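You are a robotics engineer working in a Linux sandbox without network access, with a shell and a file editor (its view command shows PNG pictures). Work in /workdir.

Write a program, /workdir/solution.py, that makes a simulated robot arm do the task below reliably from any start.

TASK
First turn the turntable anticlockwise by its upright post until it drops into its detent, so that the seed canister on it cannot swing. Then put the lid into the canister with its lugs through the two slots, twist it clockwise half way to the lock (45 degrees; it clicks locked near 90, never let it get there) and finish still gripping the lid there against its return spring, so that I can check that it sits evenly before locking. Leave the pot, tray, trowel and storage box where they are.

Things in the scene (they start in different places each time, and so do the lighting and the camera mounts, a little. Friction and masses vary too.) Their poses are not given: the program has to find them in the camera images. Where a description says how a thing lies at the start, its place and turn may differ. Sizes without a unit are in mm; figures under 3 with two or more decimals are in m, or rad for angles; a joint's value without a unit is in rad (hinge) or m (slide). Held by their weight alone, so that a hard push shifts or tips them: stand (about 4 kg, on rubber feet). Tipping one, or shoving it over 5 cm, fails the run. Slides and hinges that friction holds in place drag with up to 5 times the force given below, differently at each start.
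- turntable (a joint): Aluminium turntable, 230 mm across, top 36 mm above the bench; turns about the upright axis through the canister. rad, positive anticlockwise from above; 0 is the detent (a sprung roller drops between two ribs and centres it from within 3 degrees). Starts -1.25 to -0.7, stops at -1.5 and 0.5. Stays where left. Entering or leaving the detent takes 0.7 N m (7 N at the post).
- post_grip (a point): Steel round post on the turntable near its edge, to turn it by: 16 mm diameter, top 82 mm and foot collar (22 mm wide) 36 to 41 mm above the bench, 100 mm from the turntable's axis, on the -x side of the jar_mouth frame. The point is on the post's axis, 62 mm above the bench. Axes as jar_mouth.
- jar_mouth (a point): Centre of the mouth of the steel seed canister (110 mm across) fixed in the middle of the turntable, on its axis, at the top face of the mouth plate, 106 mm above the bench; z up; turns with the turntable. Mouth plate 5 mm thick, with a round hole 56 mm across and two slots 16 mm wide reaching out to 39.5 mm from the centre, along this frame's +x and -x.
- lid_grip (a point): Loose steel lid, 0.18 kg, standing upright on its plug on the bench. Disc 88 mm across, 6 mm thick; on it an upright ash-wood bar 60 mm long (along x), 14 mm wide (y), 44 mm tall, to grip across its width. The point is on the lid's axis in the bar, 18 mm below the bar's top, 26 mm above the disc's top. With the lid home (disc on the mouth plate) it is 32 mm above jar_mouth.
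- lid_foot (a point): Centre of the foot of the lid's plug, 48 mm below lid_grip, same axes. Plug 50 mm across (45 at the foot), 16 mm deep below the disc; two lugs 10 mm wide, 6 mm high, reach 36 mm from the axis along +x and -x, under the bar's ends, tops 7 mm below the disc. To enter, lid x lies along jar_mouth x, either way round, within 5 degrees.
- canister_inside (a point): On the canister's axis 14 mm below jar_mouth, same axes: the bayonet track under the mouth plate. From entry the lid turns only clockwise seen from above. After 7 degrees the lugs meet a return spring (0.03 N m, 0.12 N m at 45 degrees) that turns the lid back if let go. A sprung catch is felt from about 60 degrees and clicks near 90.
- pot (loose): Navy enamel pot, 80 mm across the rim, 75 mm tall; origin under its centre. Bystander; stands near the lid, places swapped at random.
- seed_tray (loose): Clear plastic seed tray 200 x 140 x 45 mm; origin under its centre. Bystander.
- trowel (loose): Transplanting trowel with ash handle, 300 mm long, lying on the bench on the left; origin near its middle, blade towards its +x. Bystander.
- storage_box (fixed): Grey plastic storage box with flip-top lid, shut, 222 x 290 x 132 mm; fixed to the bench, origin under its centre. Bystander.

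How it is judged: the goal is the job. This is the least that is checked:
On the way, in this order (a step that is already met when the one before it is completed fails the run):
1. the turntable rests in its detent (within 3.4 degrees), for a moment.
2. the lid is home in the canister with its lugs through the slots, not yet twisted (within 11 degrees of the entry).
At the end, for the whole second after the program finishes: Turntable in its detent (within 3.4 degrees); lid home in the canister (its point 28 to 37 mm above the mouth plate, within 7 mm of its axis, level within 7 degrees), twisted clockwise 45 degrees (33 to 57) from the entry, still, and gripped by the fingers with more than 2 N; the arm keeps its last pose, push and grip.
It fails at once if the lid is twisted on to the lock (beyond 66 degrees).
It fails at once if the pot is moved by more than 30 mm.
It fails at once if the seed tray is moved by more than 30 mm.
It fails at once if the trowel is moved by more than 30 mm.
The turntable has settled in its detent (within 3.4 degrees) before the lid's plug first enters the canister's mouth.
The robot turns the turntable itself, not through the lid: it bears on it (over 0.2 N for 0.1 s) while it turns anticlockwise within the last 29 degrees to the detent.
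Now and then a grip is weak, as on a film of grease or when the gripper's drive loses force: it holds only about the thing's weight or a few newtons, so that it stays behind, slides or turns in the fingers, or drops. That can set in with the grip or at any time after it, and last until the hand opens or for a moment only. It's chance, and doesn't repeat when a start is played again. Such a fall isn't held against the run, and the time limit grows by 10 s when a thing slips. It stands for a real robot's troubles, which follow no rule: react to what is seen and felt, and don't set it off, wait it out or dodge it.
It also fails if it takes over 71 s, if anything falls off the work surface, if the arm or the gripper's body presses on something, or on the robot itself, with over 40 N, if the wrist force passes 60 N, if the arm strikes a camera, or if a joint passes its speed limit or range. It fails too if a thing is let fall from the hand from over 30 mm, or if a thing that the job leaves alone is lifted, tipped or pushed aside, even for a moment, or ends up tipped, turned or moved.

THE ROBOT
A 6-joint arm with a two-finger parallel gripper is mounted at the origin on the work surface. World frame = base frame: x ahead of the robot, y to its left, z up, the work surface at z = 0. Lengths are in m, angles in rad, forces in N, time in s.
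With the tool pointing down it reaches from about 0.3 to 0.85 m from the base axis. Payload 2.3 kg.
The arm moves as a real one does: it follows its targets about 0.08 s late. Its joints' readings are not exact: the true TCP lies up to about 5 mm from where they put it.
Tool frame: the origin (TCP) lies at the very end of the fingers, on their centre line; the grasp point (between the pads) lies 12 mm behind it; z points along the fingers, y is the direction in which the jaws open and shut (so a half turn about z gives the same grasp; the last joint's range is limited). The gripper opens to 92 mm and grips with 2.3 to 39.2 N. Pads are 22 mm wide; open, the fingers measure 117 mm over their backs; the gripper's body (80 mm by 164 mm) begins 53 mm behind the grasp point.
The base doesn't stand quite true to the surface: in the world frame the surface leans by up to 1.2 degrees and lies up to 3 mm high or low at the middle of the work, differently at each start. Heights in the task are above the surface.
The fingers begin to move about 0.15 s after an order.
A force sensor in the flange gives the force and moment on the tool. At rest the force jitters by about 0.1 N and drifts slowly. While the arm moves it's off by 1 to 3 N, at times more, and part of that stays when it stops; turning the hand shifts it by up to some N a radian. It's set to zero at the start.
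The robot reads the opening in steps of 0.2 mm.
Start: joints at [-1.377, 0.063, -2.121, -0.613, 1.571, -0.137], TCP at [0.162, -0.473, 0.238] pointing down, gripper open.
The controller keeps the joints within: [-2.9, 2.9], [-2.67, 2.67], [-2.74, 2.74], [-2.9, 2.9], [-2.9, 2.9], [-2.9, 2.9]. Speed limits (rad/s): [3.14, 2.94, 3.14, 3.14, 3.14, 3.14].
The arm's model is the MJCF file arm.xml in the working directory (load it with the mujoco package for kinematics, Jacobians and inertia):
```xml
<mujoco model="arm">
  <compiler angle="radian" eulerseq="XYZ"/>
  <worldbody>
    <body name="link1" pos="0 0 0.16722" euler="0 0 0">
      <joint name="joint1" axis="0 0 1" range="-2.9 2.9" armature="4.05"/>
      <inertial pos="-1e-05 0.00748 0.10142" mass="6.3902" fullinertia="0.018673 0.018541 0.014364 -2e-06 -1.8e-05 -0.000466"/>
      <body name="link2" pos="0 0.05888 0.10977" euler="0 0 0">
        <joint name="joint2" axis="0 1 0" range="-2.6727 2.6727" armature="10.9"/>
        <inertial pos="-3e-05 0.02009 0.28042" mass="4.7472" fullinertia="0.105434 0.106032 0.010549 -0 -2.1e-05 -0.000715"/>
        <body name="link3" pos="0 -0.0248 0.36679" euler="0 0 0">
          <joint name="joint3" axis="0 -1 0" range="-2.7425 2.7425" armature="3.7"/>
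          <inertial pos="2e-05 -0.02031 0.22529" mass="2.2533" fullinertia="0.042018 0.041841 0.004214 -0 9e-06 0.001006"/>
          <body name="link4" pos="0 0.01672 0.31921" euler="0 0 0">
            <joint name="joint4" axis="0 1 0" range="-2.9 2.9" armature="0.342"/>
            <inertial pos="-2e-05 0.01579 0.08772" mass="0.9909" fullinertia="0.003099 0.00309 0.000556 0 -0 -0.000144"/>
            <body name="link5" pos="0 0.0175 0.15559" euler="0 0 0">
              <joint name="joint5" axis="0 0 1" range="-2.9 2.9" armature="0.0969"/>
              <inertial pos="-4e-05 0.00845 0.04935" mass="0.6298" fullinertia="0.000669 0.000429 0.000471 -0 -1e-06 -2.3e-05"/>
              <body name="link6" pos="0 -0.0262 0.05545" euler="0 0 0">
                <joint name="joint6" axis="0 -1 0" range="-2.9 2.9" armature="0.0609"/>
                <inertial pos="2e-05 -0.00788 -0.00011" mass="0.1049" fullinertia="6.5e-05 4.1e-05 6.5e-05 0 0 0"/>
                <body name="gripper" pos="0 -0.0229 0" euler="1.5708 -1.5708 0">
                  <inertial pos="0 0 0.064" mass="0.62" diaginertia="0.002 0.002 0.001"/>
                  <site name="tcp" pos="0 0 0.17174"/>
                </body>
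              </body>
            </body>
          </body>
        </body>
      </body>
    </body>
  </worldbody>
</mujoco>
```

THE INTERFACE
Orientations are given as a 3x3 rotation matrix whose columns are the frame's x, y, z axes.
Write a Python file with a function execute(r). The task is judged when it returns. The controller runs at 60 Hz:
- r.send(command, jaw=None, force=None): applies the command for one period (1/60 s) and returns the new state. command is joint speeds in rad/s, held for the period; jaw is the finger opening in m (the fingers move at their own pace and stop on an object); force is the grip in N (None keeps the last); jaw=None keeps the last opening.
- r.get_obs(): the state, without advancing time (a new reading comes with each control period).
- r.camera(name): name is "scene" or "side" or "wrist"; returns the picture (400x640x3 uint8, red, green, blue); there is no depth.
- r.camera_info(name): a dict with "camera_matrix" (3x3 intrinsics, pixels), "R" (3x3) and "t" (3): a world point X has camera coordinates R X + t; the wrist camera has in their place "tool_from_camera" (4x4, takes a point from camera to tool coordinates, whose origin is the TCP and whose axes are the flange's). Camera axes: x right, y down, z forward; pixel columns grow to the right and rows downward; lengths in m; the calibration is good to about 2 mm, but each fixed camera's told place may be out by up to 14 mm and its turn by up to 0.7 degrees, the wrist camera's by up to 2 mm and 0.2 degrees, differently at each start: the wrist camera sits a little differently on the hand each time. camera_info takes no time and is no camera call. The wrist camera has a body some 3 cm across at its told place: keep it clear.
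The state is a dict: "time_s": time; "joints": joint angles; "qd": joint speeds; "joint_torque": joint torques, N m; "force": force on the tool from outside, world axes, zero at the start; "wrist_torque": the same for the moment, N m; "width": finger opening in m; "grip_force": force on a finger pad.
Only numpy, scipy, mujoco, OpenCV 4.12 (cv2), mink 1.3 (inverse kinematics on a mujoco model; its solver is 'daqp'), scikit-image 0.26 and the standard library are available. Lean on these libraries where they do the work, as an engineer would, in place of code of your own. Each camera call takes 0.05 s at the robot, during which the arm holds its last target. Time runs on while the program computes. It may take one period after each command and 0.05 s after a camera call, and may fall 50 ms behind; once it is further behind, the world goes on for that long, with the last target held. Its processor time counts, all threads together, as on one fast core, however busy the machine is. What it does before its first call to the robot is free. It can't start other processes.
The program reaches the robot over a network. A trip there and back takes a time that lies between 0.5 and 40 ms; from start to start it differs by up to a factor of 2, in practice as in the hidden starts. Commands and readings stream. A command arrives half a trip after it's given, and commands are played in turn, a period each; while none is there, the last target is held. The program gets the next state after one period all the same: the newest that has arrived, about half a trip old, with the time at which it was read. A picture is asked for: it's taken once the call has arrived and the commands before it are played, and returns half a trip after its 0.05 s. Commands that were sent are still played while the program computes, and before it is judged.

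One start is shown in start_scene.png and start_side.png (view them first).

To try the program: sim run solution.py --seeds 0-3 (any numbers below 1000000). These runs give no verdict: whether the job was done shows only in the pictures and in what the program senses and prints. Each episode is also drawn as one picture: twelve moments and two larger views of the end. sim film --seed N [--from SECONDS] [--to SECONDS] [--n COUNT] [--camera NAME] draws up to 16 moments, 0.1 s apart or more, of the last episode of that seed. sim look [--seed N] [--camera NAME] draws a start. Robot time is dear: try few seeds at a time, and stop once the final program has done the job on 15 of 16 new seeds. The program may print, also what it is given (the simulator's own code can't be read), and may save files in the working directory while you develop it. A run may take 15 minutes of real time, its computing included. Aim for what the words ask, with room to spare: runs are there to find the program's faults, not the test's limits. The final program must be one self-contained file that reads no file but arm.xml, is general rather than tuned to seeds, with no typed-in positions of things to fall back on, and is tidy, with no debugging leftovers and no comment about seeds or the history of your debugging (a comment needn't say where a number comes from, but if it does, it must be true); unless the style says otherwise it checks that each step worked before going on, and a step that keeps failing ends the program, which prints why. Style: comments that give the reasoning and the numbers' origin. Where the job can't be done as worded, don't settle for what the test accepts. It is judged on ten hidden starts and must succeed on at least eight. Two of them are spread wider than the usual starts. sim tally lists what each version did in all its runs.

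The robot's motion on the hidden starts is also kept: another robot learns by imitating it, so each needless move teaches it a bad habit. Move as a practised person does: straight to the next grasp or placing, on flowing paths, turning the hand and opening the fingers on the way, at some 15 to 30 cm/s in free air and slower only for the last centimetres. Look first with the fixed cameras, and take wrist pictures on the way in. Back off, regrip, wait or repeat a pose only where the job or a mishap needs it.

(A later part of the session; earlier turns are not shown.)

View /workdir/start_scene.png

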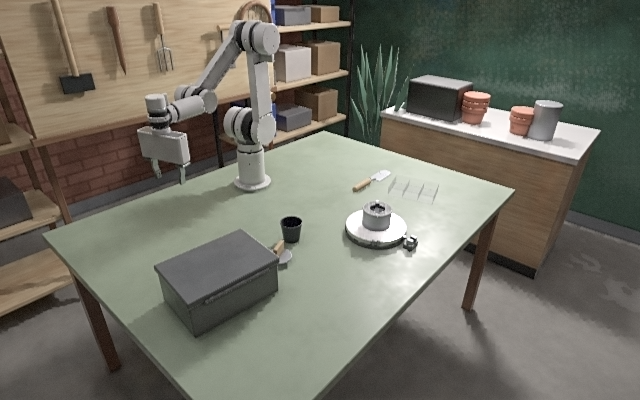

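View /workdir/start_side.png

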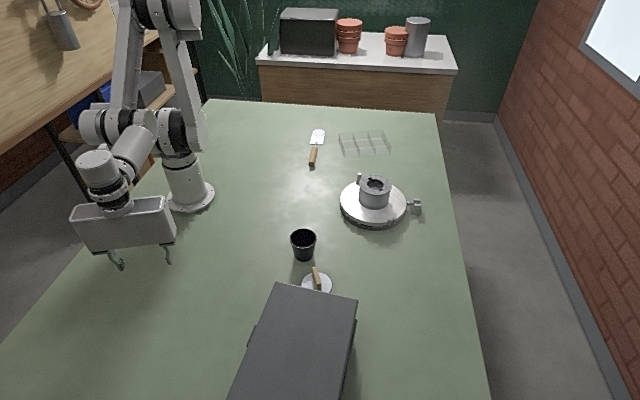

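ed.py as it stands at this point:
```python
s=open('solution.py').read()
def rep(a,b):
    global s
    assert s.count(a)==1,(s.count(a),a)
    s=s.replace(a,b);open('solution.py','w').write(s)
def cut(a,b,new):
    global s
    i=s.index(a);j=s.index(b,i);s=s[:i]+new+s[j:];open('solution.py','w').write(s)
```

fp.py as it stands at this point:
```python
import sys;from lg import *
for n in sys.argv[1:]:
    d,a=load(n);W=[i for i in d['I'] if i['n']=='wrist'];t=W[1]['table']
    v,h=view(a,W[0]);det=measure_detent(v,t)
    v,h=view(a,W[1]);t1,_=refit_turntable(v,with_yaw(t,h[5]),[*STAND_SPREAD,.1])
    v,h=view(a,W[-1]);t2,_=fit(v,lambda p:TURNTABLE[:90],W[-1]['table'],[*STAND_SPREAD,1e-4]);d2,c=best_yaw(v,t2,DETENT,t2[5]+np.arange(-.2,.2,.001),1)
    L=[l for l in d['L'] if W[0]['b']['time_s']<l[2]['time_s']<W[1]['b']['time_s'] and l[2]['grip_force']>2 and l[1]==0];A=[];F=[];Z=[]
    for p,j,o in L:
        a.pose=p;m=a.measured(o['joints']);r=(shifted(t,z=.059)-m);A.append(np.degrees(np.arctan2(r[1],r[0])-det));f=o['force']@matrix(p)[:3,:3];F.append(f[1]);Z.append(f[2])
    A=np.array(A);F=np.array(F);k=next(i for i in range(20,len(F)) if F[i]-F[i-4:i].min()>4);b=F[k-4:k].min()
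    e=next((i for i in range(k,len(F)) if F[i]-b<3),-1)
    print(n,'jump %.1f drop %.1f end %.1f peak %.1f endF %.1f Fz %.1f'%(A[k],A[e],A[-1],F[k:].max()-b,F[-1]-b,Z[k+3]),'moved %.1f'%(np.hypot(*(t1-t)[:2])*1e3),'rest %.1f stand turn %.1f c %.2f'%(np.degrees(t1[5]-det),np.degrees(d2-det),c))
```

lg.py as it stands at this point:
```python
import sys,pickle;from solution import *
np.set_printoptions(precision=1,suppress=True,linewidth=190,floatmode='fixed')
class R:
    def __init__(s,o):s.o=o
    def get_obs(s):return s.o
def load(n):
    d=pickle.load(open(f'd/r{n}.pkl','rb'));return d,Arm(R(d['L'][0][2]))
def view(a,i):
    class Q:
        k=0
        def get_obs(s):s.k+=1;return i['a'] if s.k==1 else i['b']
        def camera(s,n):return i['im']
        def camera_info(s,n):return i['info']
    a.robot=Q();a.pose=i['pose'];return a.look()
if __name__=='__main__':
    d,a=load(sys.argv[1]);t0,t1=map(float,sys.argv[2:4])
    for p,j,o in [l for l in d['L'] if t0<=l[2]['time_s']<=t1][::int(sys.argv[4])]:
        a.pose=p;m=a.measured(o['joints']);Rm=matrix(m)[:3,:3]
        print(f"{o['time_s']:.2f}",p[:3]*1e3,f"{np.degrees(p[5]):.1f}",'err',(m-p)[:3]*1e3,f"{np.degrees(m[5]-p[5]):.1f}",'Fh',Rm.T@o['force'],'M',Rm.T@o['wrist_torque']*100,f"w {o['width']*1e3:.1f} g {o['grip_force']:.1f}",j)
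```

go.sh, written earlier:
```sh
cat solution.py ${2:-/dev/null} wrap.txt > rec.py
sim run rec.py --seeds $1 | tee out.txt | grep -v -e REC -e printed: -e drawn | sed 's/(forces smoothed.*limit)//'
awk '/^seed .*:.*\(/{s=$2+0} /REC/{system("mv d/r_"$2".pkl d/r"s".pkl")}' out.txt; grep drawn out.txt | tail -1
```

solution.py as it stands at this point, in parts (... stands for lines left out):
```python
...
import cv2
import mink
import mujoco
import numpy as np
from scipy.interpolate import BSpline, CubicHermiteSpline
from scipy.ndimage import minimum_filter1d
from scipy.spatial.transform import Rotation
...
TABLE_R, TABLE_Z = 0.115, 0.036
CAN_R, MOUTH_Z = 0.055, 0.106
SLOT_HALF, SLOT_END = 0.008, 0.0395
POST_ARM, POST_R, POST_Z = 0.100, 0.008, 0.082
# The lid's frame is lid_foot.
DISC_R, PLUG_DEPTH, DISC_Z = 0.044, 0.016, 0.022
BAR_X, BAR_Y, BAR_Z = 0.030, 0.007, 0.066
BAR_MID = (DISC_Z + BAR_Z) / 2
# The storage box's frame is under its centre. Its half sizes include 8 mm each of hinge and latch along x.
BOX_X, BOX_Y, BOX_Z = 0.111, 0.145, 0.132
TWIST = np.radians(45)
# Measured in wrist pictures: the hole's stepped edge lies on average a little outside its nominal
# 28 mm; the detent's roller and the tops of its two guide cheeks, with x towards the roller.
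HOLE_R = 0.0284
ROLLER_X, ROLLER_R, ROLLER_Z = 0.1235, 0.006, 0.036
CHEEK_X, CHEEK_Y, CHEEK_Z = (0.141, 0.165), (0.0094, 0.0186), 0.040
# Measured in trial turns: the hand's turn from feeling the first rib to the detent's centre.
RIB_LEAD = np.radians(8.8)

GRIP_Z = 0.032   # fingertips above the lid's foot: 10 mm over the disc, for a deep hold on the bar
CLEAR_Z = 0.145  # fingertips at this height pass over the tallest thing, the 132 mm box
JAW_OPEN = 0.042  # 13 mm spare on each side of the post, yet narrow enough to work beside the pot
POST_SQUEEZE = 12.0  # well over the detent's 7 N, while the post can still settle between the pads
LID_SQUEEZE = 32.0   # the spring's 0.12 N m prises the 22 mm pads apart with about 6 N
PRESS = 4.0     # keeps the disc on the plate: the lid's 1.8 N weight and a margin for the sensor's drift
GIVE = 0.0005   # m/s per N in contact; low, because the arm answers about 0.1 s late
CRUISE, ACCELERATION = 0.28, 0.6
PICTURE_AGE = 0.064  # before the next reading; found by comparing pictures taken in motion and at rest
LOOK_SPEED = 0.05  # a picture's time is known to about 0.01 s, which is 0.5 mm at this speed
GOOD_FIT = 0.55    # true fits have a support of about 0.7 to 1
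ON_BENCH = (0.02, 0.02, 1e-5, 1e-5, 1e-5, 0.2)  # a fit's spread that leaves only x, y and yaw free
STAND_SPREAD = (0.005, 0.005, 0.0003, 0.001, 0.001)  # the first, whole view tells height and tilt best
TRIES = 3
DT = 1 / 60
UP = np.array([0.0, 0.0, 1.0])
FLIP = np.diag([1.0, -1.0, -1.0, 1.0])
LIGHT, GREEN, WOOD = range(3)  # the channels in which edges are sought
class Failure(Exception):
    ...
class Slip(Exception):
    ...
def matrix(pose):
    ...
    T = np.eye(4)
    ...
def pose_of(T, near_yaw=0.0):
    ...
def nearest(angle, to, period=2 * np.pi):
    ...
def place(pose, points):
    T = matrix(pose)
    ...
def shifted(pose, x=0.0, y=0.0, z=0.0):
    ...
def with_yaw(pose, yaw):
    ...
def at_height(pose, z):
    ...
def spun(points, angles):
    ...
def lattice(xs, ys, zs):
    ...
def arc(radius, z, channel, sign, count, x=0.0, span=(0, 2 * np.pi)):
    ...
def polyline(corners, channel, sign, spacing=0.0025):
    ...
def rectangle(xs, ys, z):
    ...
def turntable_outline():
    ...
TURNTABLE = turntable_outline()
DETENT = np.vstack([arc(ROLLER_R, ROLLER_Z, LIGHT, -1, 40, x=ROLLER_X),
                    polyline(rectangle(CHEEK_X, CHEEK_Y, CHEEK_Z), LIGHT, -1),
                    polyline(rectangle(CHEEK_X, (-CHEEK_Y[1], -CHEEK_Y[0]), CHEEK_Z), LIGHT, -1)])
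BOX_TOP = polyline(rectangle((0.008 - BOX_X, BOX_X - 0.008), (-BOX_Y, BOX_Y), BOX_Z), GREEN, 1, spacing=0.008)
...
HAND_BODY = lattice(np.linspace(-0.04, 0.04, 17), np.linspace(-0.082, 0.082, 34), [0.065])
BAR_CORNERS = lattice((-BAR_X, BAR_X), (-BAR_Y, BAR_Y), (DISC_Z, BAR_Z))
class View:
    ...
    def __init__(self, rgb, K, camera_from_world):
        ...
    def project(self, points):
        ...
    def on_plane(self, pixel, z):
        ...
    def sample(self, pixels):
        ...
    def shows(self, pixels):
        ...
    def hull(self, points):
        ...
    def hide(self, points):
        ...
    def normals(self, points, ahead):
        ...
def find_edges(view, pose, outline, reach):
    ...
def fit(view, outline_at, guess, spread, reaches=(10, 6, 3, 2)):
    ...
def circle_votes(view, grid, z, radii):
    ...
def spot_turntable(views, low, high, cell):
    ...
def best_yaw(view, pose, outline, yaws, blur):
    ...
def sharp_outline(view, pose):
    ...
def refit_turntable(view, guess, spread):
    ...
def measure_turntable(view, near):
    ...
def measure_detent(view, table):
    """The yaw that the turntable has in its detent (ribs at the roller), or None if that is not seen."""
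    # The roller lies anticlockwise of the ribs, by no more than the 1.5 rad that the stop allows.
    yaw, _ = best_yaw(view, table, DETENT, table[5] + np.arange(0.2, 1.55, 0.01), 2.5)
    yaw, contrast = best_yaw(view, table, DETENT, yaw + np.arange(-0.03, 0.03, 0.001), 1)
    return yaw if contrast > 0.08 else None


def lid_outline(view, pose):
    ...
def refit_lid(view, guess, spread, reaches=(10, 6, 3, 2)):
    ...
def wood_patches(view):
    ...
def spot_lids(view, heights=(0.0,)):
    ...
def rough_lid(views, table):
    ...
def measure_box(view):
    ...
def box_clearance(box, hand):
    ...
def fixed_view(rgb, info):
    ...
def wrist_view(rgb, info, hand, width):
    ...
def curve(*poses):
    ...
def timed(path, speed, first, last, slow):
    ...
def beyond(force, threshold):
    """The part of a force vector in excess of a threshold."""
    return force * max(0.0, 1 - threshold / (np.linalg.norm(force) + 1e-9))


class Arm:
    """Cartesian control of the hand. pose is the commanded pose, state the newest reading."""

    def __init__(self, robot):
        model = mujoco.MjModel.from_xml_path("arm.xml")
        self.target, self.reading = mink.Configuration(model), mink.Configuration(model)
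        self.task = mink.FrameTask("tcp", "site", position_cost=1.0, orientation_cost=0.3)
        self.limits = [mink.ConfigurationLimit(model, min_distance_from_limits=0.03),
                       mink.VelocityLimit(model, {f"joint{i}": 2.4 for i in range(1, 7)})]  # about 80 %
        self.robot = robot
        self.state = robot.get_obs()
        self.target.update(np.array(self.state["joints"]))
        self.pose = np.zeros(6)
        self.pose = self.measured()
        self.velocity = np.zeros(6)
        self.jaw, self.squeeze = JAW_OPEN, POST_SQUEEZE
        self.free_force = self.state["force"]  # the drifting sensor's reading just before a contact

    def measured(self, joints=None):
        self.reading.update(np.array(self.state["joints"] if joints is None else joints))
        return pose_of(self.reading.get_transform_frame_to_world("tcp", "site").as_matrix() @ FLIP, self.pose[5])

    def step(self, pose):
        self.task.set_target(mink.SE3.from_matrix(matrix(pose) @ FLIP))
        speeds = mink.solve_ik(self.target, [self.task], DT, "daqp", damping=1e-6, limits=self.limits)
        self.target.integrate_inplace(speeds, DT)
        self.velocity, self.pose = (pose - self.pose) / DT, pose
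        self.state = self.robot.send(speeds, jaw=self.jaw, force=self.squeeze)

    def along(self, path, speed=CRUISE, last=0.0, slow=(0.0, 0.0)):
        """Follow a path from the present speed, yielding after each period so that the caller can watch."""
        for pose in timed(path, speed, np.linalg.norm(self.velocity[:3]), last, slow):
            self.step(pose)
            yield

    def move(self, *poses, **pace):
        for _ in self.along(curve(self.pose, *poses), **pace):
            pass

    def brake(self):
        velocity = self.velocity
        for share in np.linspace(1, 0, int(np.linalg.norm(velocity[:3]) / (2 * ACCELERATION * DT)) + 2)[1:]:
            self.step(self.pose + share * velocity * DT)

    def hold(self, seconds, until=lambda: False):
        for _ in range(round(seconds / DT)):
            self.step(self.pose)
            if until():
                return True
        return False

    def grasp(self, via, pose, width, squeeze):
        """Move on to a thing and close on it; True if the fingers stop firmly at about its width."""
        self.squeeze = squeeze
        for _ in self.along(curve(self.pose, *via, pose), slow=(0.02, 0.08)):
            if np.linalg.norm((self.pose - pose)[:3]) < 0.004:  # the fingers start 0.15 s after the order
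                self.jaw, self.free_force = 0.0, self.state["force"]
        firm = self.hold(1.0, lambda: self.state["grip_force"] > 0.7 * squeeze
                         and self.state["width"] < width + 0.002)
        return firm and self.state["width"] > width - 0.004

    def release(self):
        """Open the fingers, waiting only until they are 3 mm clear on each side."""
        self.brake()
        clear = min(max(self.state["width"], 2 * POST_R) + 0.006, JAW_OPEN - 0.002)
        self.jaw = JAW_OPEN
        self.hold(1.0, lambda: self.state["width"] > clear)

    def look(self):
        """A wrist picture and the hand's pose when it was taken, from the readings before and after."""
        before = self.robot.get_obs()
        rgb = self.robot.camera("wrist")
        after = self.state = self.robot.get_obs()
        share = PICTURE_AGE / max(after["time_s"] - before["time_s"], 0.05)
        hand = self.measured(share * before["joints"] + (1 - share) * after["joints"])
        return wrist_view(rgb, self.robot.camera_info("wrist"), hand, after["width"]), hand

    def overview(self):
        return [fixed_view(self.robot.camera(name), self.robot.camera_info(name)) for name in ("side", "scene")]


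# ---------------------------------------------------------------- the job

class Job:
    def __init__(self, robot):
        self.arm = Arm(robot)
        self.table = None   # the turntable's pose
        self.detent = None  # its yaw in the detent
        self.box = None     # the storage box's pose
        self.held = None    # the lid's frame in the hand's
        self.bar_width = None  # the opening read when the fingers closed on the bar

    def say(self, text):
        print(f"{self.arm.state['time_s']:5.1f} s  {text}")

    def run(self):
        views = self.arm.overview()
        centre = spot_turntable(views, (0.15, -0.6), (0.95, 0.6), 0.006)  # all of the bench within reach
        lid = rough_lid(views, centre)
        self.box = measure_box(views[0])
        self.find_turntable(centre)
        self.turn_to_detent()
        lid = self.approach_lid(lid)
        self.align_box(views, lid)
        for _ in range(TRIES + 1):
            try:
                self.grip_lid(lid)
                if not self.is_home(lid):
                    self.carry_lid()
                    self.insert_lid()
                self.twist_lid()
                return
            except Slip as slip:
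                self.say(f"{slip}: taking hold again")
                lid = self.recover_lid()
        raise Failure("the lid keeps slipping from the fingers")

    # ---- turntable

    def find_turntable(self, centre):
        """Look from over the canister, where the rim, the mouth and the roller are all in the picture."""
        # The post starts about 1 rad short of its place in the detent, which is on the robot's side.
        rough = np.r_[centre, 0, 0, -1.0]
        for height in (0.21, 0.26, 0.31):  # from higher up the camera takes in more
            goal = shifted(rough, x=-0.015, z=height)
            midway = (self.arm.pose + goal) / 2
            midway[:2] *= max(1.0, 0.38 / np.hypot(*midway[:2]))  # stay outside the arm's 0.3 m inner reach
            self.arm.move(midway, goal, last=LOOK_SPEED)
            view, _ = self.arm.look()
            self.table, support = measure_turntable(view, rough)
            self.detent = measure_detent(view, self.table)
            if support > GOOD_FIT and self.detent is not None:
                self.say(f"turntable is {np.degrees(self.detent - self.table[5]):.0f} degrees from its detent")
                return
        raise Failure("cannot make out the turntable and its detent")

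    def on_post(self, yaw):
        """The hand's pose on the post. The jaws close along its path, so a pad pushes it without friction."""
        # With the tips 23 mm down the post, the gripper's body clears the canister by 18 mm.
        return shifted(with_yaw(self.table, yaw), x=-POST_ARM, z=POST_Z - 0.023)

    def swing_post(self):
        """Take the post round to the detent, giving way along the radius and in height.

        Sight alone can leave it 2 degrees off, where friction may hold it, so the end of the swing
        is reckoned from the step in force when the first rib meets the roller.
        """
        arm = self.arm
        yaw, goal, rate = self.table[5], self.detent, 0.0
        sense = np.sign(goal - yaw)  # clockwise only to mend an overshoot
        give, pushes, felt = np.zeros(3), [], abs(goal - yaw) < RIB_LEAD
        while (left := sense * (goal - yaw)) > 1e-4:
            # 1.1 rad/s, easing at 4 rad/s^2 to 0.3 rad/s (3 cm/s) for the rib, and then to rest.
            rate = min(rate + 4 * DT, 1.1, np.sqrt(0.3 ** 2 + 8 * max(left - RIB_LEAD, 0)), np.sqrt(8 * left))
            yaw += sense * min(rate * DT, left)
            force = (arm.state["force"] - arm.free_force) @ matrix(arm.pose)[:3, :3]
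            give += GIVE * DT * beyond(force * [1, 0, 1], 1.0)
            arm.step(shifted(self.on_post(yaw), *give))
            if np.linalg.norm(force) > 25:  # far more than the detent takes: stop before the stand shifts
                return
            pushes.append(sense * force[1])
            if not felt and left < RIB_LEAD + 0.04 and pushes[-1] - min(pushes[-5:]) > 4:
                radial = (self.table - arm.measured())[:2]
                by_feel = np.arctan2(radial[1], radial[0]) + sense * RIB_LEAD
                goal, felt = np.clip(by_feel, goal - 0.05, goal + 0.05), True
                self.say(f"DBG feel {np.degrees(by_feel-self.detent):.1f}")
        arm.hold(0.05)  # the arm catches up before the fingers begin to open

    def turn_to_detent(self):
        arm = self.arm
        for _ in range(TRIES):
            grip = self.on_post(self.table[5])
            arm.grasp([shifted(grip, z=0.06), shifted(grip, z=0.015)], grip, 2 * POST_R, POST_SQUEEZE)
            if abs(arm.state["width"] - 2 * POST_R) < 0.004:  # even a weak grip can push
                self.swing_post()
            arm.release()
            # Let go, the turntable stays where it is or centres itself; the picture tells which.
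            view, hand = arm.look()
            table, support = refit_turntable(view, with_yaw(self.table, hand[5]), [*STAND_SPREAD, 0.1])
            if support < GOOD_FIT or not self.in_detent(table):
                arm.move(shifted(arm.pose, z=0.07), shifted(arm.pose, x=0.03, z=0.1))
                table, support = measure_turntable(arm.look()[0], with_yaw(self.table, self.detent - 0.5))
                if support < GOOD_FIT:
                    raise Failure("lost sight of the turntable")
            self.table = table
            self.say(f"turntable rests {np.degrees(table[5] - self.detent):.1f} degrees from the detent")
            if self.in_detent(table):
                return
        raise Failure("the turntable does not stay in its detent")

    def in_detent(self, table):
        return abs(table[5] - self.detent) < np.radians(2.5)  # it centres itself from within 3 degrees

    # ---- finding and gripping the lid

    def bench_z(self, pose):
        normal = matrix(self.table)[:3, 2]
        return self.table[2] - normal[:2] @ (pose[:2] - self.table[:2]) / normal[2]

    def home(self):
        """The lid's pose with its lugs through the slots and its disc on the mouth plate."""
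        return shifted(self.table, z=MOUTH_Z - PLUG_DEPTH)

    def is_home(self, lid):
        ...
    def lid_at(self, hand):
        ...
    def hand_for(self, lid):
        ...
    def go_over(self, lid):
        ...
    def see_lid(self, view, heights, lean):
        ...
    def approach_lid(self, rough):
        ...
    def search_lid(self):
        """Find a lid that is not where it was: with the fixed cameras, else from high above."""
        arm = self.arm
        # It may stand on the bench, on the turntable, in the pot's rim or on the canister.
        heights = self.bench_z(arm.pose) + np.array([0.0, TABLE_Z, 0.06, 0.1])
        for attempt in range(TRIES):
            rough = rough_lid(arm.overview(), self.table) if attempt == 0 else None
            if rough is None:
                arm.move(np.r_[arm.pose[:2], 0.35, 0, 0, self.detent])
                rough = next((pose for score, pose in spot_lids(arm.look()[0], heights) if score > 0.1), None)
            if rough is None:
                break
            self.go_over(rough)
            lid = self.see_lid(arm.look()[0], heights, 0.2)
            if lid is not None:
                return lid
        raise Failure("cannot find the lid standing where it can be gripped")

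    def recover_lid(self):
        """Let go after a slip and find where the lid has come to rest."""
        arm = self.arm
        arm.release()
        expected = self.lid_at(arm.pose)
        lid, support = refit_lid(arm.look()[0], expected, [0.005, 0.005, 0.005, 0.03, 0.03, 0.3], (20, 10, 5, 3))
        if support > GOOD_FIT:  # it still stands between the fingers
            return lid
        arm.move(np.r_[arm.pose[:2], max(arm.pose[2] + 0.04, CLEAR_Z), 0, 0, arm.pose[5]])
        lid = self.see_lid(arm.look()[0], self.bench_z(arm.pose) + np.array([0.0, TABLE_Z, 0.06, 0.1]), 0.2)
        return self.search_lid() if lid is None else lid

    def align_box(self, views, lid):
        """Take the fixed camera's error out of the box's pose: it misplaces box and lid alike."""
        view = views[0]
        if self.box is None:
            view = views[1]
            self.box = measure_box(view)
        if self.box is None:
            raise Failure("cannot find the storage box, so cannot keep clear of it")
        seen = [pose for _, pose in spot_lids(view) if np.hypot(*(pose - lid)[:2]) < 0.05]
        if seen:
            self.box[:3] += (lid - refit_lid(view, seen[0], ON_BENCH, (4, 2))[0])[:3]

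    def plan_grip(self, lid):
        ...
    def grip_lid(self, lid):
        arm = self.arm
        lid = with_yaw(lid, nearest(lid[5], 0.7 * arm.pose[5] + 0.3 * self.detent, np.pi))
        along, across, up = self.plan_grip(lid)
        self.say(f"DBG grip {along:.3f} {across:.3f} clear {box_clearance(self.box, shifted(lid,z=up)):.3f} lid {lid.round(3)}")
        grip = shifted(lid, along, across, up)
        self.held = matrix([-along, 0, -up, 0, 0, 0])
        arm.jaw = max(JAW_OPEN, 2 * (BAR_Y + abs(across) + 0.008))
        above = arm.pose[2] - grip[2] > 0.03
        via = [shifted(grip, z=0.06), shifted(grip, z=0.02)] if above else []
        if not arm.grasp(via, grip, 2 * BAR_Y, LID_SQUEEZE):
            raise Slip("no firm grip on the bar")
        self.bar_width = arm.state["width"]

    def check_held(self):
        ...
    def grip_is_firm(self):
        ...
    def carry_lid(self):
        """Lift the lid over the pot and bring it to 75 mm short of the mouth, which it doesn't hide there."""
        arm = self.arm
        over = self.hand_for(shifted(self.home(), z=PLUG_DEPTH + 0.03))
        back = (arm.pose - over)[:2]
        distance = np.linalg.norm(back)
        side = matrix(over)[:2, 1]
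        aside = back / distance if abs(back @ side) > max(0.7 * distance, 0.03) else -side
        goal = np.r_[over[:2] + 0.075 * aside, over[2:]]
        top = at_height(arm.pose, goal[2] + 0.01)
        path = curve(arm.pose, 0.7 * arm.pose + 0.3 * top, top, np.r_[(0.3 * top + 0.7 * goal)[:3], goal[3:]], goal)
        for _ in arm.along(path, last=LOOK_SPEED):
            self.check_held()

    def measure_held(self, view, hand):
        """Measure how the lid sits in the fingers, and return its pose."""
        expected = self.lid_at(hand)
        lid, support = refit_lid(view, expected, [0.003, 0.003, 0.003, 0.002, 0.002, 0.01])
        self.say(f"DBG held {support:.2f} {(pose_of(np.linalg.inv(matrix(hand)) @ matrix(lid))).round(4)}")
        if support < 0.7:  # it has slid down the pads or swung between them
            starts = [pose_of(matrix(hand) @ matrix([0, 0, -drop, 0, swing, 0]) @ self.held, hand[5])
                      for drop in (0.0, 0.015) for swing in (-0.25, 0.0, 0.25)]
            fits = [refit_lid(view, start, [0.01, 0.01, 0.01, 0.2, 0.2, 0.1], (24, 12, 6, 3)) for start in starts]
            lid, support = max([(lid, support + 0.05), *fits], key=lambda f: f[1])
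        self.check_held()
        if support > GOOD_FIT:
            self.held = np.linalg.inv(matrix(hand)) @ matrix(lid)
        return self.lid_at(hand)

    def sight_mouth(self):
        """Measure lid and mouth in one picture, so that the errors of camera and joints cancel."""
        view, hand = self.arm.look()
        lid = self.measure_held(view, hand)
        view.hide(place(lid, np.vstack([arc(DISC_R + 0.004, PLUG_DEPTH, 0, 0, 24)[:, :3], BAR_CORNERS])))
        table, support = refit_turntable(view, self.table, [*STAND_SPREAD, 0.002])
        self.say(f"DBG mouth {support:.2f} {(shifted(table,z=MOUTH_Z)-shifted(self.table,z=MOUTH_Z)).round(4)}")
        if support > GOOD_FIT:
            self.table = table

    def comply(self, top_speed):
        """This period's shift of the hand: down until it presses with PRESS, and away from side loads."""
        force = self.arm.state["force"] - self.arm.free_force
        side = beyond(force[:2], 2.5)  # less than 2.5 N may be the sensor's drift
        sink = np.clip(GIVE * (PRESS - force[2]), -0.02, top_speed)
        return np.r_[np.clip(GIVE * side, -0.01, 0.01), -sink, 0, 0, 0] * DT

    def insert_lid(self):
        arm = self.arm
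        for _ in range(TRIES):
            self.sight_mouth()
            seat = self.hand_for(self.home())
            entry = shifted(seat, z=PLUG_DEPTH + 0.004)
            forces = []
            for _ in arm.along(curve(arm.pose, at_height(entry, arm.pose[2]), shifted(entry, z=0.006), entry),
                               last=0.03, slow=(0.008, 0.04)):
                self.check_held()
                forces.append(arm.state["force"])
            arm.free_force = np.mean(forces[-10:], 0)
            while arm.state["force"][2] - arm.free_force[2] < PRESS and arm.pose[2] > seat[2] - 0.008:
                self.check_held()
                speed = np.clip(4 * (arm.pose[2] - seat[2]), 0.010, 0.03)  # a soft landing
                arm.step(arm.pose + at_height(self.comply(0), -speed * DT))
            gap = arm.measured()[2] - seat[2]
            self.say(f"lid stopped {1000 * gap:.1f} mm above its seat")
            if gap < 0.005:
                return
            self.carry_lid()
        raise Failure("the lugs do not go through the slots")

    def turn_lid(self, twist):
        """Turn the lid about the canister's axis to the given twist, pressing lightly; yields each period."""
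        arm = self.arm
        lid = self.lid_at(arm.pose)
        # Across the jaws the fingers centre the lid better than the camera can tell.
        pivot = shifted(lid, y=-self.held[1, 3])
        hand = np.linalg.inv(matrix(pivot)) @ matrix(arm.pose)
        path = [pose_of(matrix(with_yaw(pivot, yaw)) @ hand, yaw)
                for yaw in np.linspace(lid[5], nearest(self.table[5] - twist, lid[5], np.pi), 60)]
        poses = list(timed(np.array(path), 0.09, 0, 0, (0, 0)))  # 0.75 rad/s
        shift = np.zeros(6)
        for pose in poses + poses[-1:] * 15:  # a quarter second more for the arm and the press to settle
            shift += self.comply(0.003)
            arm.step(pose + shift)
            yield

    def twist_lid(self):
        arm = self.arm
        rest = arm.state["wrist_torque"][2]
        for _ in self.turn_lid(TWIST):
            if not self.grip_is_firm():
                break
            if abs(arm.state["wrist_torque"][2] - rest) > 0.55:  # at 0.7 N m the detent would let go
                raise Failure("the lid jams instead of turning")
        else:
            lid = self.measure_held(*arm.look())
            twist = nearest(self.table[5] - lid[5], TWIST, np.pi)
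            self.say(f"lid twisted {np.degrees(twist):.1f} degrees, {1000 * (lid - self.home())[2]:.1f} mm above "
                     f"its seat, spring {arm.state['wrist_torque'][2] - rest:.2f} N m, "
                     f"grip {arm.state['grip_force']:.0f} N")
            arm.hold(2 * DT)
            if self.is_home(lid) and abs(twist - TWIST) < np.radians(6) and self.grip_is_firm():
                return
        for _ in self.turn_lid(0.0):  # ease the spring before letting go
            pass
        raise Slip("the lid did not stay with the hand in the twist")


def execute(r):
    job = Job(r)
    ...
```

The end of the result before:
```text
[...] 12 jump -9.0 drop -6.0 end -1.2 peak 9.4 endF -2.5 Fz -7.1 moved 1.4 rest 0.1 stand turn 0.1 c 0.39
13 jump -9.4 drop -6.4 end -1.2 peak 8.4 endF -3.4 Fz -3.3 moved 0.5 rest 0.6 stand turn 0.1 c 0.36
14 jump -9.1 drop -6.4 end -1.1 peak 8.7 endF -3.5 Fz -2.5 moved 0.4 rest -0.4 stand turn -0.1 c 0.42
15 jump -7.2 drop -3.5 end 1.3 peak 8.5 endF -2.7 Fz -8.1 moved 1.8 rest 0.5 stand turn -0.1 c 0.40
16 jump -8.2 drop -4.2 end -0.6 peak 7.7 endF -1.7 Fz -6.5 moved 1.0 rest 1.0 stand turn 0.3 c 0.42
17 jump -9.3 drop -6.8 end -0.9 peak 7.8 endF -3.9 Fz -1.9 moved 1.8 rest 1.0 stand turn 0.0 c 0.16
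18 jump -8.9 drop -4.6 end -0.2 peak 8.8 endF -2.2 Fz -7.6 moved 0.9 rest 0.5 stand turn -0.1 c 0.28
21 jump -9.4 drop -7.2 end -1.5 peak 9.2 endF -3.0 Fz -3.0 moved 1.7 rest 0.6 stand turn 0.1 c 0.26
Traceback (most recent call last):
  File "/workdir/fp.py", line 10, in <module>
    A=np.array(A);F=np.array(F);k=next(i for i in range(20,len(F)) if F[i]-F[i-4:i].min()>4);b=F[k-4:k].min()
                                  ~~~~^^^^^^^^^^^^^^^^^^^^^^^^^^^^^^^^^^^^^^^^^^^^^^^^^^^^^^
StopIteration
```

```bash
cd /workdir; python3 - <<'E'
from ed import *
cut('# Measured in trial turns','\nGRIP_Z','''# Measured in trial turns: the hand's turn from where the first rib's push falls off to the detent's centre.
CREST_LEAD = np.radians(5.7)
''')
cut('POST_SQUEEZE = 12','PRESS = 4','''SQUEEZE = 32.0   # five times the 6 N with which the spring's 0.12 N m prises the 22 mm pads apart
LEAN = 12.0      # down on the post: in trials the detent's 7 N plus drag could shift the unloaded stand
''')
import ed
ed.s=ed.s.replace('self.jaw, self.squeeze = JAW_OPEN, POST_SQUEEZE','self.jaw = JAW_OPEN').replace('force=self.squeeze','force=SQUEEZE').replace('width, squeeze):','width):').replace('        self.squeeze = squeeze\n','').replace('0.7 * squeeze','0.7 * SQUEEZE').replace(', POST_SQUEEZE)',')').replace(', LID_SQUEEZE)',')').replace('LID_SQUEEZE','SQUEEZE')
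rep('''    # The roller lies anticlockwise of the ribs, by no more than the 1.5 rad that the stop allows.
''','''    # The stops are 1.5 rad before the detent and 0.5 rad past it.
''')
rep("np.arange(0.2, 1.55, 0.01)","np.arange(-0.5, 1.55, 0.01)")
rep('''        self.find_turntable(centre)
''','''        # For the first look: the post starts about 1 rad short of its final place on the robot's side.
        self.find_turntable(np.r_[centre, 0, 0, -1.0])
''')
cut('    def find_turntable','    def on_post','''    def find_turntable(self, rough):
        """Look from over the canister, where the rim, the mouth and the roller are all in the picture."""
        arm = self.arm
        for height in (0.21, 0.26, 0.31):  # from higher up the camera takes in more
            goal = shifted(rough, x=-0.015, z=height)
            if arm.pose[2] < CLEAR_Z:
                via = [shifted(arm.pose, z=0.02), at_height(arm.pose, goal[2])]
            else:
                via = [(arm.pose + goal) / 2]
                via[0][:2] *= max(1.0, 0.38 / np.hypot(*via[0][:2]))  # keeps outside the 0.3 m inner reach
            arm.move(*via, goal, last=LOOK_SPEED)
            view, _ = arm.look()
            self.table, support = measure_turntable(view, rough)
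            self.detent = measure_detent(view, self.table)
            if support > GOOD_FIT and self.detent is not None:
                self.say(f"turntable seen at {np.degrees(self.table[5] - self.detent):.1f} degrees")
                return
        raise Failure("cannot make out the turntable and its detent")

''')
cut('    def swing_post','    # ---- finding and gripping','''    def swing_post(self):
        """Take the post round to the detent, leaning on it; True if the roller was felt to drop in.

        Sight alone can leave it 2 degrees off, where friction may hold it, so the end of the swing
        is reckoned from where the push over the first rib falls off.
        """
        arm = self.arm
        yaw, goal, rate = self.table[5], self.detent, 0.0
        sense = np.sign(goal - yaw)  # clockwise only to mend an overshoot
        give, drag, climbed, dropped = np.zeros(3), np.inf, 0, False
        while (left := sense * (goal - yaw)) > 1e-4:
            # 1.1 rad/s, easing at 4 rad/s^2 to 0.3 rad/s (3 cm/s) for the rib, and then to rest.
            rate = min(rate + 4 * DT, 1.1, np.sqrt(0.3 ** 2 + 8 * max(left - 0.15, 0)), np.sqrt(8 * left))
            yaw += sense * min(rate * DT, left)
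            force = (arm.state["force"] - arm.free_force) @ matrix(arm.pose)[:3, :3] - LEAN * UP
            give += 1.5 * GIVE * DT * beyond(force * [1, 0, 1], 1.0)  # yield along the radius and in height
            give[2] = max(give[2], -0.007)  # a slippery grip must not sink the body on to the canister
            arm.step(shifted(self.on_post(yaw), *give))
            if np.linalg.norm(force) > 25:  # far more than the detent takes
                break
            if left < 0.2 and not dropped:
                inward = self.table - arm.measured()
                here = np.arctan2(inward[1], inward[0])
                drag = min(drag, sense * force[1])
                if sense * force[1] - drag < 3.5:  # half the detent's force
                    dropped = climbed >= 3
                elif climbed or sense * (self.detent - here) > 0.07:  # any nearer, it could be the second rib
                    climbed += 1
                    goal = self.detent + sense * np.clip(sense * (here - self.detent) + CREST_LEAD, -0.04, 0.25)
        arm.hold(0.05)  # the arm catches up before the fingers begin to open
        self.say(f"DBG feel {np.degrees(goal-self.detent):.1f} {climbed} {dropped} give {give.round(4)}")
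        return dropped

    def turn_to_detent(self):
        arm = self.arm
        for _ in range(TRIES):
            grip = self.on_post(self.table[5])
            arm.grasp([shifted(grip, z=0.06), shifted(grip, z=0.015)], grip, 2 * POST_R)
            # The opening shows whether the post is between the pads; even a weak grip can push it.
            dropped = abs(arm.state["width"] - 2 * POST_R) < 0.004 and self.swing_post()
            arm.release()
            view, hand = arm.look()
            before = self.table
            self.table, support = refit_turntable(view, with_yaw(before, hand[5]), [*STAND_SPREAD, 0.1])
            # The roller is out of sight from here, so its place is known only if the stand has not shifted.
            unmoved = support > GOOD_FIT and np.hypot(*(self.table - before)[:2]) < 0.004
            if not (dropped and unmoved and self.in_detent()):
                self.find_turntable(with_yaw(before, self.detent - 0.5))
            if self.in_detent():
                self.say(f"turntable rests in its detent, at {np.degrees(self.table[5] - self.detent):.1f} degrees")
                return
        raise Failure("the turntable does not stay in its detent")

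    def in_detent(self):
        return abs(self.table[5] - self.detent) < np.radians(2.2)  # the ribs allow about 3 degrees

''')
rep('''        self.bar_width = None  # the opening read when the fingers closed on the bar\n''','')
rep('''        self.bar_width = arm.state["width"]\n''','')
rep('self.bar_width','2 * BAR_Y')
rep('''    def hold(self''','''    def recoil(self):
        """After an unexpected touch, draw the target back from its lead to where the hand really is."""
        for pose in np.linspace(self.pose, self.measured(), 4)[1:]:
            self.step(pose)
        self.step(self.pose)

    def hold(self''')
cut('    def recover_lid','    def align_box','''    def see_home(self, view, yaw):
        """The lid's pose if the picture shows it home in the canister at about this yaw, else None."""
        # A narrow search, because the mouth plate mirrors the disc just outside its rim.
        lid, support = refit_lid(view, with_yaw(self.home(), yaw), [0.002, 0.002, 0.001, 0.003, 0.003, 0.1],
                                 (6, 4, 3, 2))
        self.say(f"DBG home {support:.2f} {(lid-self.home()).round(4)}")
        return lid if support > GOOD_FIT and self.is_home(lid) else None

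    def resting_heights(self):
        """Where a fallen lid's foot may be: on the bench, on the turntable, in the pot, on the canister."""
        return self.bench_z(self.arm.pose) + np.array([0.0, TABLE_Z, POT_Z - PLUG_DEPTH, MOUTH_Z - 0.006])

    def recover_lid(self):
        """Let go after a slip and find where the lid has come to rest."""
        arm = self.arm
        arm.release()
        expected = self.lid_at(arm.pose)
        if np.linalg.norm((expected - self.home())[:3]) < 0.04:
            lid = self.see_home(arm.look()[0], self.table[5])
            if lid is not None:
                return lid
        arm.move(np.r_[arm.pose[:2], max(arm.pose[2] + 0.05, CLEAR_Z), 0, 0, arm.pose[5]])
        lid = self.see_lid(arm.look()[0], self.resting_heights(), 0.2)
        return self.search_lid() if lid is None else lid

''')
rep('''        # It may stand on the bench, on the turntable, in the pot's rim or on the canister.
        heights = self.bench_z(arm.pose) + np.array([0.0, TABLE_Z, 0.06, 0.1])
''','''        heights = self.resting_heights()
''')
rep('TWIST = np','POT_Z = 0.075\nTWIST = np')
rep('''        for _ in arm.along(path, last=LOOK_SPEED):
            self.check_held()
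''','''        rest = arm.free_force[2]
        for _ in arm.along(path, last=LOOK_SPEED):
            self.check_held()
            if rest - arm.state["force"][2] > 15:  # far beyond its weight and the sensor's error
                arm.recoil()
                raise Slip("the lid is caught")
''')
cut('    def measure_held','    def sight_mouth','''    def measure_held(self, view, hand):
        """Measure how the lid sits in the fingers, and return its pose."""
        self.check_held()
        lid, support = refit_lid(view, self.lid_at(hand), [0.003, 0.003, 0.003, 0.002, 0.002, 0.01])
        self.say(f"DBG held {support:.2f} {(pose_of(np.linalg.inv(matrix(hand)) @ matrix(lid))).round(4)}")
        if support < 0.65:  # it has slid down the pads or swung between them
            starts = [pose_of(matrix(hand) @ matrix([0, 0, -drop, 0, swing, 0]) @ self.held, hand[5])
                      for drop in (0.0, 0.012, 0.024) for swing in (-0.25, 0.0, 0.25)]
            fits = [refit_lid(view, start, [0.01, 0.01, 0.01, 0.05, 0.05, 0.05], (14, 8, 4, 2)) for start in starts]
            lid, support = max([(lid, support + 0.1), *fits], key=lambda f: f[1])
            self.say(f"DBG held2 {support:.2f} {(pose_of(np.linalg.inv(matrix(hand)) @ matrix(lid))).round(4)}")
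        if support > GOOD_FIT:
            self.held = np.linalg.inv(matrix(hand)) @ matrix(lid)
        return self.lid_at(hand)

''')
cut('    def insert_lid','    def turn_lid','''    def lower_lid(self):
        """Bring the lid over the mouth and down until it bears; returns how far short of its seat it stops."""
        arm = self.arm
        seat = self.hand_for(self.home())
        entry = shifted(seat, z=PLUG_DEPTH + 0.004)
        level = max(arm.pose[2], entry[2] + 0.012)
        forces = [arm.state["force"]]
        for _ in arm.along(curve(arm.pose, at_height(entry, level), shifted(entry, z=0.006), entry),
                           last=0.03, slow=(0.008, 0.04)):
            self.check_held()
            arm.free_force = np.median(forces[-12:], 0)
            forces.append(arm.state["force"])
            if np.linalg.norm(forces[-1] - arm.free_force) > 6:  # a lid that has slid touches early
                break
        else:
            while arm.state["force"][2] - arm.free_force[2] < PRESS and arm.pose[2] > seat[2] - 0.006:
                self.check_held()
                speed = np.clip(4 * (arm.pose[2] - seat[2]), 0.008, 0.03)  # a soft landing
                arm.step(arm.pose + at_height(self.comply(0), -speed * DT))
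        return arm.measured()[2] - seat[2]

    def insert_lid(self):
        arm = self.arm
        for attempt in range(2):
            self.carry_lid()
            self.sight_mouth()
            gap = self.lower_lid()
            self.say(f"lid bears {1000 * gap:.1f} mm above its expected seat")
            if gap < 0.005:
                return
            arm.recoil()
            view, hand = arm.look()
            lid = self.see_home(view, self.table[5])
            if lid is not None:  # it is in after all, having slid down in the fingers
                self.held = np.linalg.inv(matrix(hand)) @ matrix(lid)
                raise Slip("the lid slid in the fingers")
        raise Slip("the lugs do not go through the slots")  # the lid rests on the canister: safe to let go

''')
rep("for attempt in range(2):\n            self.carry_lid()","for _ in range(2):\n            self.carry_lid()")
rep('''                    self.carry_lid()
                    self.insert_lid()''','''                    self.insert_lid()''')
cut('    def twist_lid','        for _ in self.turn_lid(0.0)','''    def twist_lid(self):
        arm = self.arm
        rest = arm.state["wrist_torque"][2]
        for _ in self.turn_lid(TWIST):
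            # The spring takes 0.12 N m; a jam must be stopped short of the 0.7 that leaves the detent.
            if not self.grip_is_firm() or abs(arm.state["wrist_torque"][2] - rest) > 0.55:
                break
        else:
            view, hand = arm.look()
            lid = self.see_home(view, self.lid_at(hand)[5])
            if lid is None:
                lid = self.measure_held(view, hand)
            twist = nearest(self.table[5] - lid[5], TWIST, np.pi)
            self.say(f"lid twisted {np.degrees(twist):.1f} degrees, {1000 * (lid - self.home())[2]:.1f} mm above "
                     f"its seat, gripped with {arm.state['grip_force']:.0f} N")
            arm.hold(2 * DT)  # a fresh reading of the grip
            if self.is_home(lid) and abs(twist - TWIST) < np.radians(6) and self.grip_is_firm():
                return
''')
rep('raise Slip("the lid did not stay with the hand in the twist")','raise Slip("the lid did not follow the twist")')
rep('"the lid keeps slipping from the fingers"','"the lid could not be seated and twisted in four grips"')
rep('for _ in range(TRIES + 1):','for _ in range(4):')
E
python3 - <<'E'
s=open('/workdir/fault.txt').read()
s=s.replace("'insert_lid'","'sight_mouth'").replace("def _step(s,pose):\n","def _step(s,pose):\n    global SQUEEZE\n").replace('s.squeeze','SQUEEZE')
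open('/workdir/fault.txt','w').write(s)
E
bash go.sh 2; bash go.sh 11; bash go.sh 23-26; python3 fp.py 2 11 23 24 25 26; python3 lg.py 23 5.0 7 4
```

```text
seed 2: ran (16.92 s, 0.07 s of it while the program computed)
  peaks : {'wrist_N': 17.26, 'joint_speed': 0.41}
      3.0 s  turntable seen at -52.8 degrees
      6.1 s  DBG feel 0.1 12 True give [-0.0021  0.     -0.0024]
      6.5 s  turntable rests in its detent, at 0.4 degrees
      8.6 s  DBG grip 0.000 0.000 clear 0.025 lid [ 0.673 -0.247  0.002  0.009 -0.027 -0.275]
     11.8 s  DBG held 0.88 [-0.0004  0.0009 -0.0355  0.     -0.0001  0.0014]
     11.8 s  DBG mouth 0.91 [ 0.0014 -0.0007  0.0002  0.0002 -0.0002 -0.    ]
     14.0 s  lid bears 0.3 mm above its expected seat
     15.6 s  DBG home 0.97 [ 1.40e-03 -7.00e-04  3.00e-04  5.00e-04  2.00e-04 -7.81e-01]
     15.6 s  lid twisted 44.7 degrees, 0.3 mm above its seat, gripped with 32 N
     15.6 s  done: holding the lid half way to the lock
1 run
seed 2 drawn, picture: /workdir/pics/film_44_2.png
seed 11: ran (17.97 s, 0.1 s of it while the program computed)
  peaks : {'wrist_N': 15.06, 'joint_speed': 0.54}
      3.3 s  turntable seen at -67.3 degrees
      6.8 s  DBG feel 1.8 20 True give [-0.0018  0.     -0.003 ]
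      7.2 s  turntable rests in its detent, at 0.2 degrees
      9.4 s  DBG grip 0.000 0.000 clear 0.047 lid [ 0.512 -0.198  0.002 -0.009 -0.024  0.532]
     12.8 s  DBG held 0.90 [-0.002   0.0007 -0.0365  0.     -0.0001 -0.0009]
     12.8 s  DBG mouth 0.92 [ 0.0003 -0.0004 -0.     -0.0001  0.     -0.0001]
     15.1 s  lid bears -0.7 mm above its expected seat
     16.6 s  DBG home 0.89 [ 1.000e-03 -0.000e+00  2.000e-04  2.000e-04 -1.000e-04 -7.774e-01]
     16.6 s  lid twisted 44.5 degrees, 0.2 mm above its seat, gripped with 32 N
     16.6 s  done: holding the lid half way to the lock
1 run
seed 11 drawn, picture: /workdir/pics/film_45_11.png
seed 23: ran (18.97 s, 0.11 s of it while the program computed)
  peaks : {'wrist_N': 15.17, 'joint_speed': 0.38}
      3.5 s  turntable seen at -51.0 degrees
      6.5 s  DBG feel 0.2 13 True give [-0.0029  0.     -0.0034]
      6.9 s  turntable rests in its detent, at 0.3 degrees
      9.8 s  DBG grip 0.000 0.000 clear 0.089 lid [ 0.631 -0.301  0.013 -0.008 -0.011 -1.842]
     13.9 s  DBG held 0.81 [-0.0009  0.0008 -0.0355 -0.0003 -0.0003  0.0043]
     13.9 s  DBG mouth 0.90 [ 0.0006 -0.0008  0.0001 -0.     -0.0001  0.0001]
     16.1 s  lid bears -0.6 mm above its expected seat
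     17.6 s  DBG home 0.78 [ 7.000e-04 -4.000e-04 -8.000e-04  3.000e-04 -2.000e-04 -7.317e-01]
     17.6 s  lid twisted 41.9 degrees, -0.8 mm above its seat, gripped with 32 N
     17.6 s  done: holding the lid half way to the lock
seed 24: ran (16.57 s, 0.1 s of it while the program computed)
  peaks : {'wrist_N': 21.21, 'joint_speed': 0.44}
      2.8 s  turntable seen at -54.5 degrees
      5.9 s  DBG feel -0.9 8 True give [-0.0027  0.     -0.002 ]
      6.2 s  turntable rests in its detent, at 0.5 degrees
      8.2 s  DBG grip 0.000 0.000 clear 0.038 lid [ 0.504 -0.246  0.002  0.009 -0.027 -0.399]
     11.3 s  DBG held 0.69 [-0.0031  0.0028 -0.0374 -0.0006 -0.0004  0.0111]
     11.3 s  DBG mouth 0.94 [ 0.0003 -0.0008  0.0002  0.0004 -0.      0.    ]
     13.7 s  lid bears -1.5 mm above its expected seat
     15.2 s  DBG home 0.89 [ 3.000e-03 -2.100e-03 -5.000e-04  9.000e-04 -0.000e+00 -7.286e-01]
     15.2 s  lid twisted 41.7 degrees, -0.5 mm above its seat, gripped with 32 N
     15.2 s  done: holding the lid half way to the lock
seed 25: ran (17.29 s, 0.09 s of it while the program computed)
  peaks : {'wrist_N': 16.76, 'joint_speed': 0.4}
      3.4 s  turntable seen at -71.8 degrees
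      6.8 s  DBG feel -0.7 10 True give [-0.0036  0.     -0.0017]
      7.1 s  turntable rests in its detent, at 0.2 degrees
      9.0 s  DBG grip 0.000 0.000 clear 0.112 lid [ 0.498 -0.124  0.006 -0.002 -0.005 -0.354]
     12.1 s  DBG held 0.79 [-0.0018  0.0024 -0.0372  0.0001 -0.0001 -0.0007]
     12.1 s  DBG mouth 0.92 [ 0.0002 -0.0007 -0.0001 -0.0002  0.0002 -0.0002]
     14.4 s  lid bears -0.4 mm above its expected seat
     15.9 s  DBG home 0.83 [ 2.900e-03 -1.000e-04  1.000e-04  3.000e-04 -2.000e-04 -8.091e-01]
     15.9 s  lid twisted 46.4 degrees, 0.1 mm above its seat, gripped with 32 N
     16.0 s  done: holding the lid half way to the lock
seed 26: ran (19.27 s, 0.1 s of it while the program computed)
  peaks : {'wrist_N': 19.12, 'joint_speed': 0.41}
      3.5 s  turntable seen at -45.9 degrees
      6.6 s  DBG feel 0.5 10 True give [-0.0038  0.     -0.0025]
      7.0 s  turntable rests in its detent, at 0.2 degrees
      9.9 s  DBG grip 0.000 0.000 clear 0.019 lid [ 0.592 -0.334  0.005  0.003 -0.007  0.71 ]
     13.9 s  DBG held 0.78 [-0.0014  0.0015 -0.0369  0.0004  0.0002 -0.006 ]
     13.9 s  DBG mouth 0.88 [ 0.0002  0.0006 -0.0001 -0.0003  0.0001 -0.0002]
     16.4 s  lid bears -1.8 mm above its expected seat
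     17.9 s  DBG home 0.90 [ 1.900e-03  5.000e-04 -7.000e-04  2.000e-04  0.000e+00 -7.897e-01]
     17.9 s  lid twisted 45.2 degrees, -0.7 mm above its seat, gripped with 32 N
     17.9 s  done: holding the lid half way to the lock
4 run
seed 26 drawn, picture: /workdir/pics/film_49_26.png
2 jump -8.9 drop -6.5 end -1.5 peak 8.1 endF -2.3 Fz 8.6 moved 0.1 rest 0.4 stand turn -0.1 c 0.19
11 jump -8.8 drop -4.9 end 0.3 peak 8.3 endF 7.9 Fz 7.1 moved 0.5 rest 0.2 stand turn -0.1 c 0.27
23 jump -8.6 drop -6.0 end -1.5 peak 7.8 endF -2.1 Fz 6.3 moved 0.2 rest 0.3 stand turn 0.1 c 0.25
24 jump -9.0 drop -7.1 end -2.5 peak 7.0 endF -1.3 Fz 10.4 moved 3.0 rest 0.5 stand turn -0.1 c 0.25
25 jump -8.4 drop -6.7 end -1.6 peak 7.0 endF -1.8 Fz 9.1 moved 1.8 rest 0.2 stand turn -0.1 c 0.40
26 jump -7.4 drop -5.4 end -0.4 peak 7.2 endF -2.1 Fz 12.2 moved 2.3 rest 0.2 stand turn -0.1 c 0.37
5.00 [537.0 269.6  63.1] -67.0 err [0.3 0.2 0.1] -0.0 Fh [-0.8  0.3  0.2] M [0.5 1.2 2.9] w 26.7 g 0.0 0.0
5.07 [537.0 269.6  63.1] -67.0 err [0.5 0.2 0.8] -0.0 Fh [-0.7 -4.3  2.1] M [-94.4   4.1   2.0] w 18.1 g 3.0 0.0
5.13 [536.6 269.5  62.6] -66.8 err [0.8 0.4 1.3] -0.2 Fh [-2.1  1.0 -4.3] M [20.2 29.2 -0.6] w 15.2 g 32.0 0.0
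5.20 [534.8 268.8  61.8] -65.7 err [2.6 1.1 2.1] -1.2 Fh [-2.0  2.7 -5.0] M [41.1 24.9 -5.5] w 15.2 g 32.0 0.0
5.27 [531.4 267.2  61.0] -63.5 err [5.7 2.5 2.9] -2.6 Fh [-1.4  1.5 -1.3] M [ 16.2  19.2 -18.1] w 15.2 g 32.0 0.0
5.33 [526.4 264.6  60.5] -60.3 err [9.1 4.5 3.3] -4.1 Fh [-2.4  0.5  7.1] M [-16.1  36.3 -34.8] w 15.2 g 32.0 0.0
5.40 [520.3 261.0  60.3] -56.2 err [11.9  6.5  3.4] -5.4 Fh [-2.7 -0.2 11.2] M [-35.1  51.3 -46.2] w 15.2 g 32.1 0.0
5.47 [514.3 256.7  60.1] -52.0 err [12.5  7.8  3.6] -6.0 Fh [-3.6  2.1  9.2] M [  4.1  48.1 -23.7] w 15.2 g 32.1 0.0
5.53 [508.6 252.0  59.9] -47.8 err [11.9  8.5  3.7] -6.1 Fh [-3.4  2.4  9.4] M [  8.9  37.8 -17.5] w 15.2 g 32.1 0.0
5.60 [503.2 247.0  59.8] -43.6 err [11.0  9.0  3.8] -6.1 Fh [-3.1  2.8  9.1] M [18.9 35.6 -9.6] w 15.2 g 32.0 0.0
5.67 [498.2 241.5  59.6] -39.4 err [10.4  9.6  3.9] -6.1 Fh [-4.1  3.1  9.9] M [21.5 42.3 -7.5] w 15.2 g 32.0 0.0
5.73 [493.6 235.8  59.5] -35.2 err [ 9.9 10.3  4.0] -6.1 Fh [-5.7  2.7 11.9] M [ 17.9  57.9 -11.2] w 15.2 g 32.0 0.0
5.80 [489.4 229.7  59.5] -31.1 err [ 9.4 10.8  4.0] -6.0 Fh [-6.2  2.6 12.6] M [18.9 68.2 -9.5] w 15.2 g 32.0 0.0
5.87 [486.2 224.6  59.5] -27.7 err [ 8.2 10.1  3.9] -5.3 Fh [-6.0  2.9 13.8] M [19.8 67.2 -6.5] w 15.2 g 32.0 0.0
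5.93 [484.2 221.0  59.6] -25.3 err [6.5 7.9 3.9] -3.9 Fh [-4.8  2.9 13.5] M [29.1 26.7  1.6] w 15.2 g 32.0 0.0
6.00 [483.1 218.9  59.6] -24.0 err [4.9 5.2 3.9] -2.5 Fh [-2.7  4.2 11.8] M [38.8 -0.7 11.3] w 15.2 g 32.0 0.0
6.07 [482.2 217.1  59.6] -22.8 err [4.3 4.0 3.9] -1.9 Fh [-3.7  4.7 11.2] M [47.4  9.4 13.4] w 15.2 g 32.0 0.0
6.13 [481.2 215.2  59.5] -21.7 err [4.4 4.1 4.0] -1.7 Fh [-4.8  5.2 11.7] M [60.0 36.0  7.3] w 15.2 g 32.0 0.0
6.20 [480.5 213.3  59.3] -20.5 err [4.7 4.9 4.3] -1.7 Fh [-1.6 11.1  6.2] M [150.9 -15.3  -6.6] w 15.2 g 32.0 0.0
6.27 [479.7 211.5  59.1] -19.4 err [4.9 5.2 4.4] -1.6 Fh [-4.6  9.1 11.0] M [112.4  28.2  -9.1] w 15.2 g 32.0 0.0
6.33 [478.8 209.6  59.1] -18.3 err [5.0 5.3 4.3] -1.6 Fh [-5.2  7.5 13.4] M [81.4 45.9 -8.1] w 15.2 g 32.0 0.0
6.40 [478.0 207.7  59.2] -17.1 err [5.0 5.2 4.3] -1.6 Fh [-4.2  5.8 15.0] M [53.2 35.5 -6.2] w 15.2 g 32.0 0.0
6.47 [477.3 205.9  59.3] -16.0 err [4.9 4.8 4.2] -1.6 Fh [-4.6  4.7 14.8] M [32.0 33.3 -0.9] w 15.2 g 32.0 0.0
6.53 [477.1 205.6  59.4] -15.8 err [4.4 2.8 4.1] -0.7 Fh [-3.4  3.3 14.4] M [10.6 12.2  6.9] w 15.2 g 32.0 0.0
6.60 [477.1 205.6  59.4] -15.8 err [3.8 1.2 4.2] -0.2 Fh [-1.5  2.3 12.8] M [  4.4 -26.5  18.9] w 15.2 g 32.0 0.042
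6.67 [477.1 205.6  59.4] -15.8 err [3.7 0.8 4.2] -0.0 Fh [-3.4  2.3 13.3] M [-2.7  6.3 19.2] w 15.2 g 32.0 0.042
6.73 [477.1 205.6  59.4] -15.8 err [3.7 0.8 4.2] -0.0 Fh [-3.3  2.0 13.3] M [-6.7  6.8 18.1] w 15.2 g 32.0 0.042
6.80 [477.1 205.6  59.4] -15.8 err [3.0 0.6 3.4] -0.0 Fh [-2.8  2.1  1.1] M [ 1.4 -4.6 11.3] w 19.0 g 0.0 0.042
6.95 [477.1 205.6  59.7] -15.8 err [1.1 0.1 1.0] -0.0 Fh [-3.0  2.0  0.1] M [-0.3 -1.2 11.2] w 36.9 g 0.0 0.042
```

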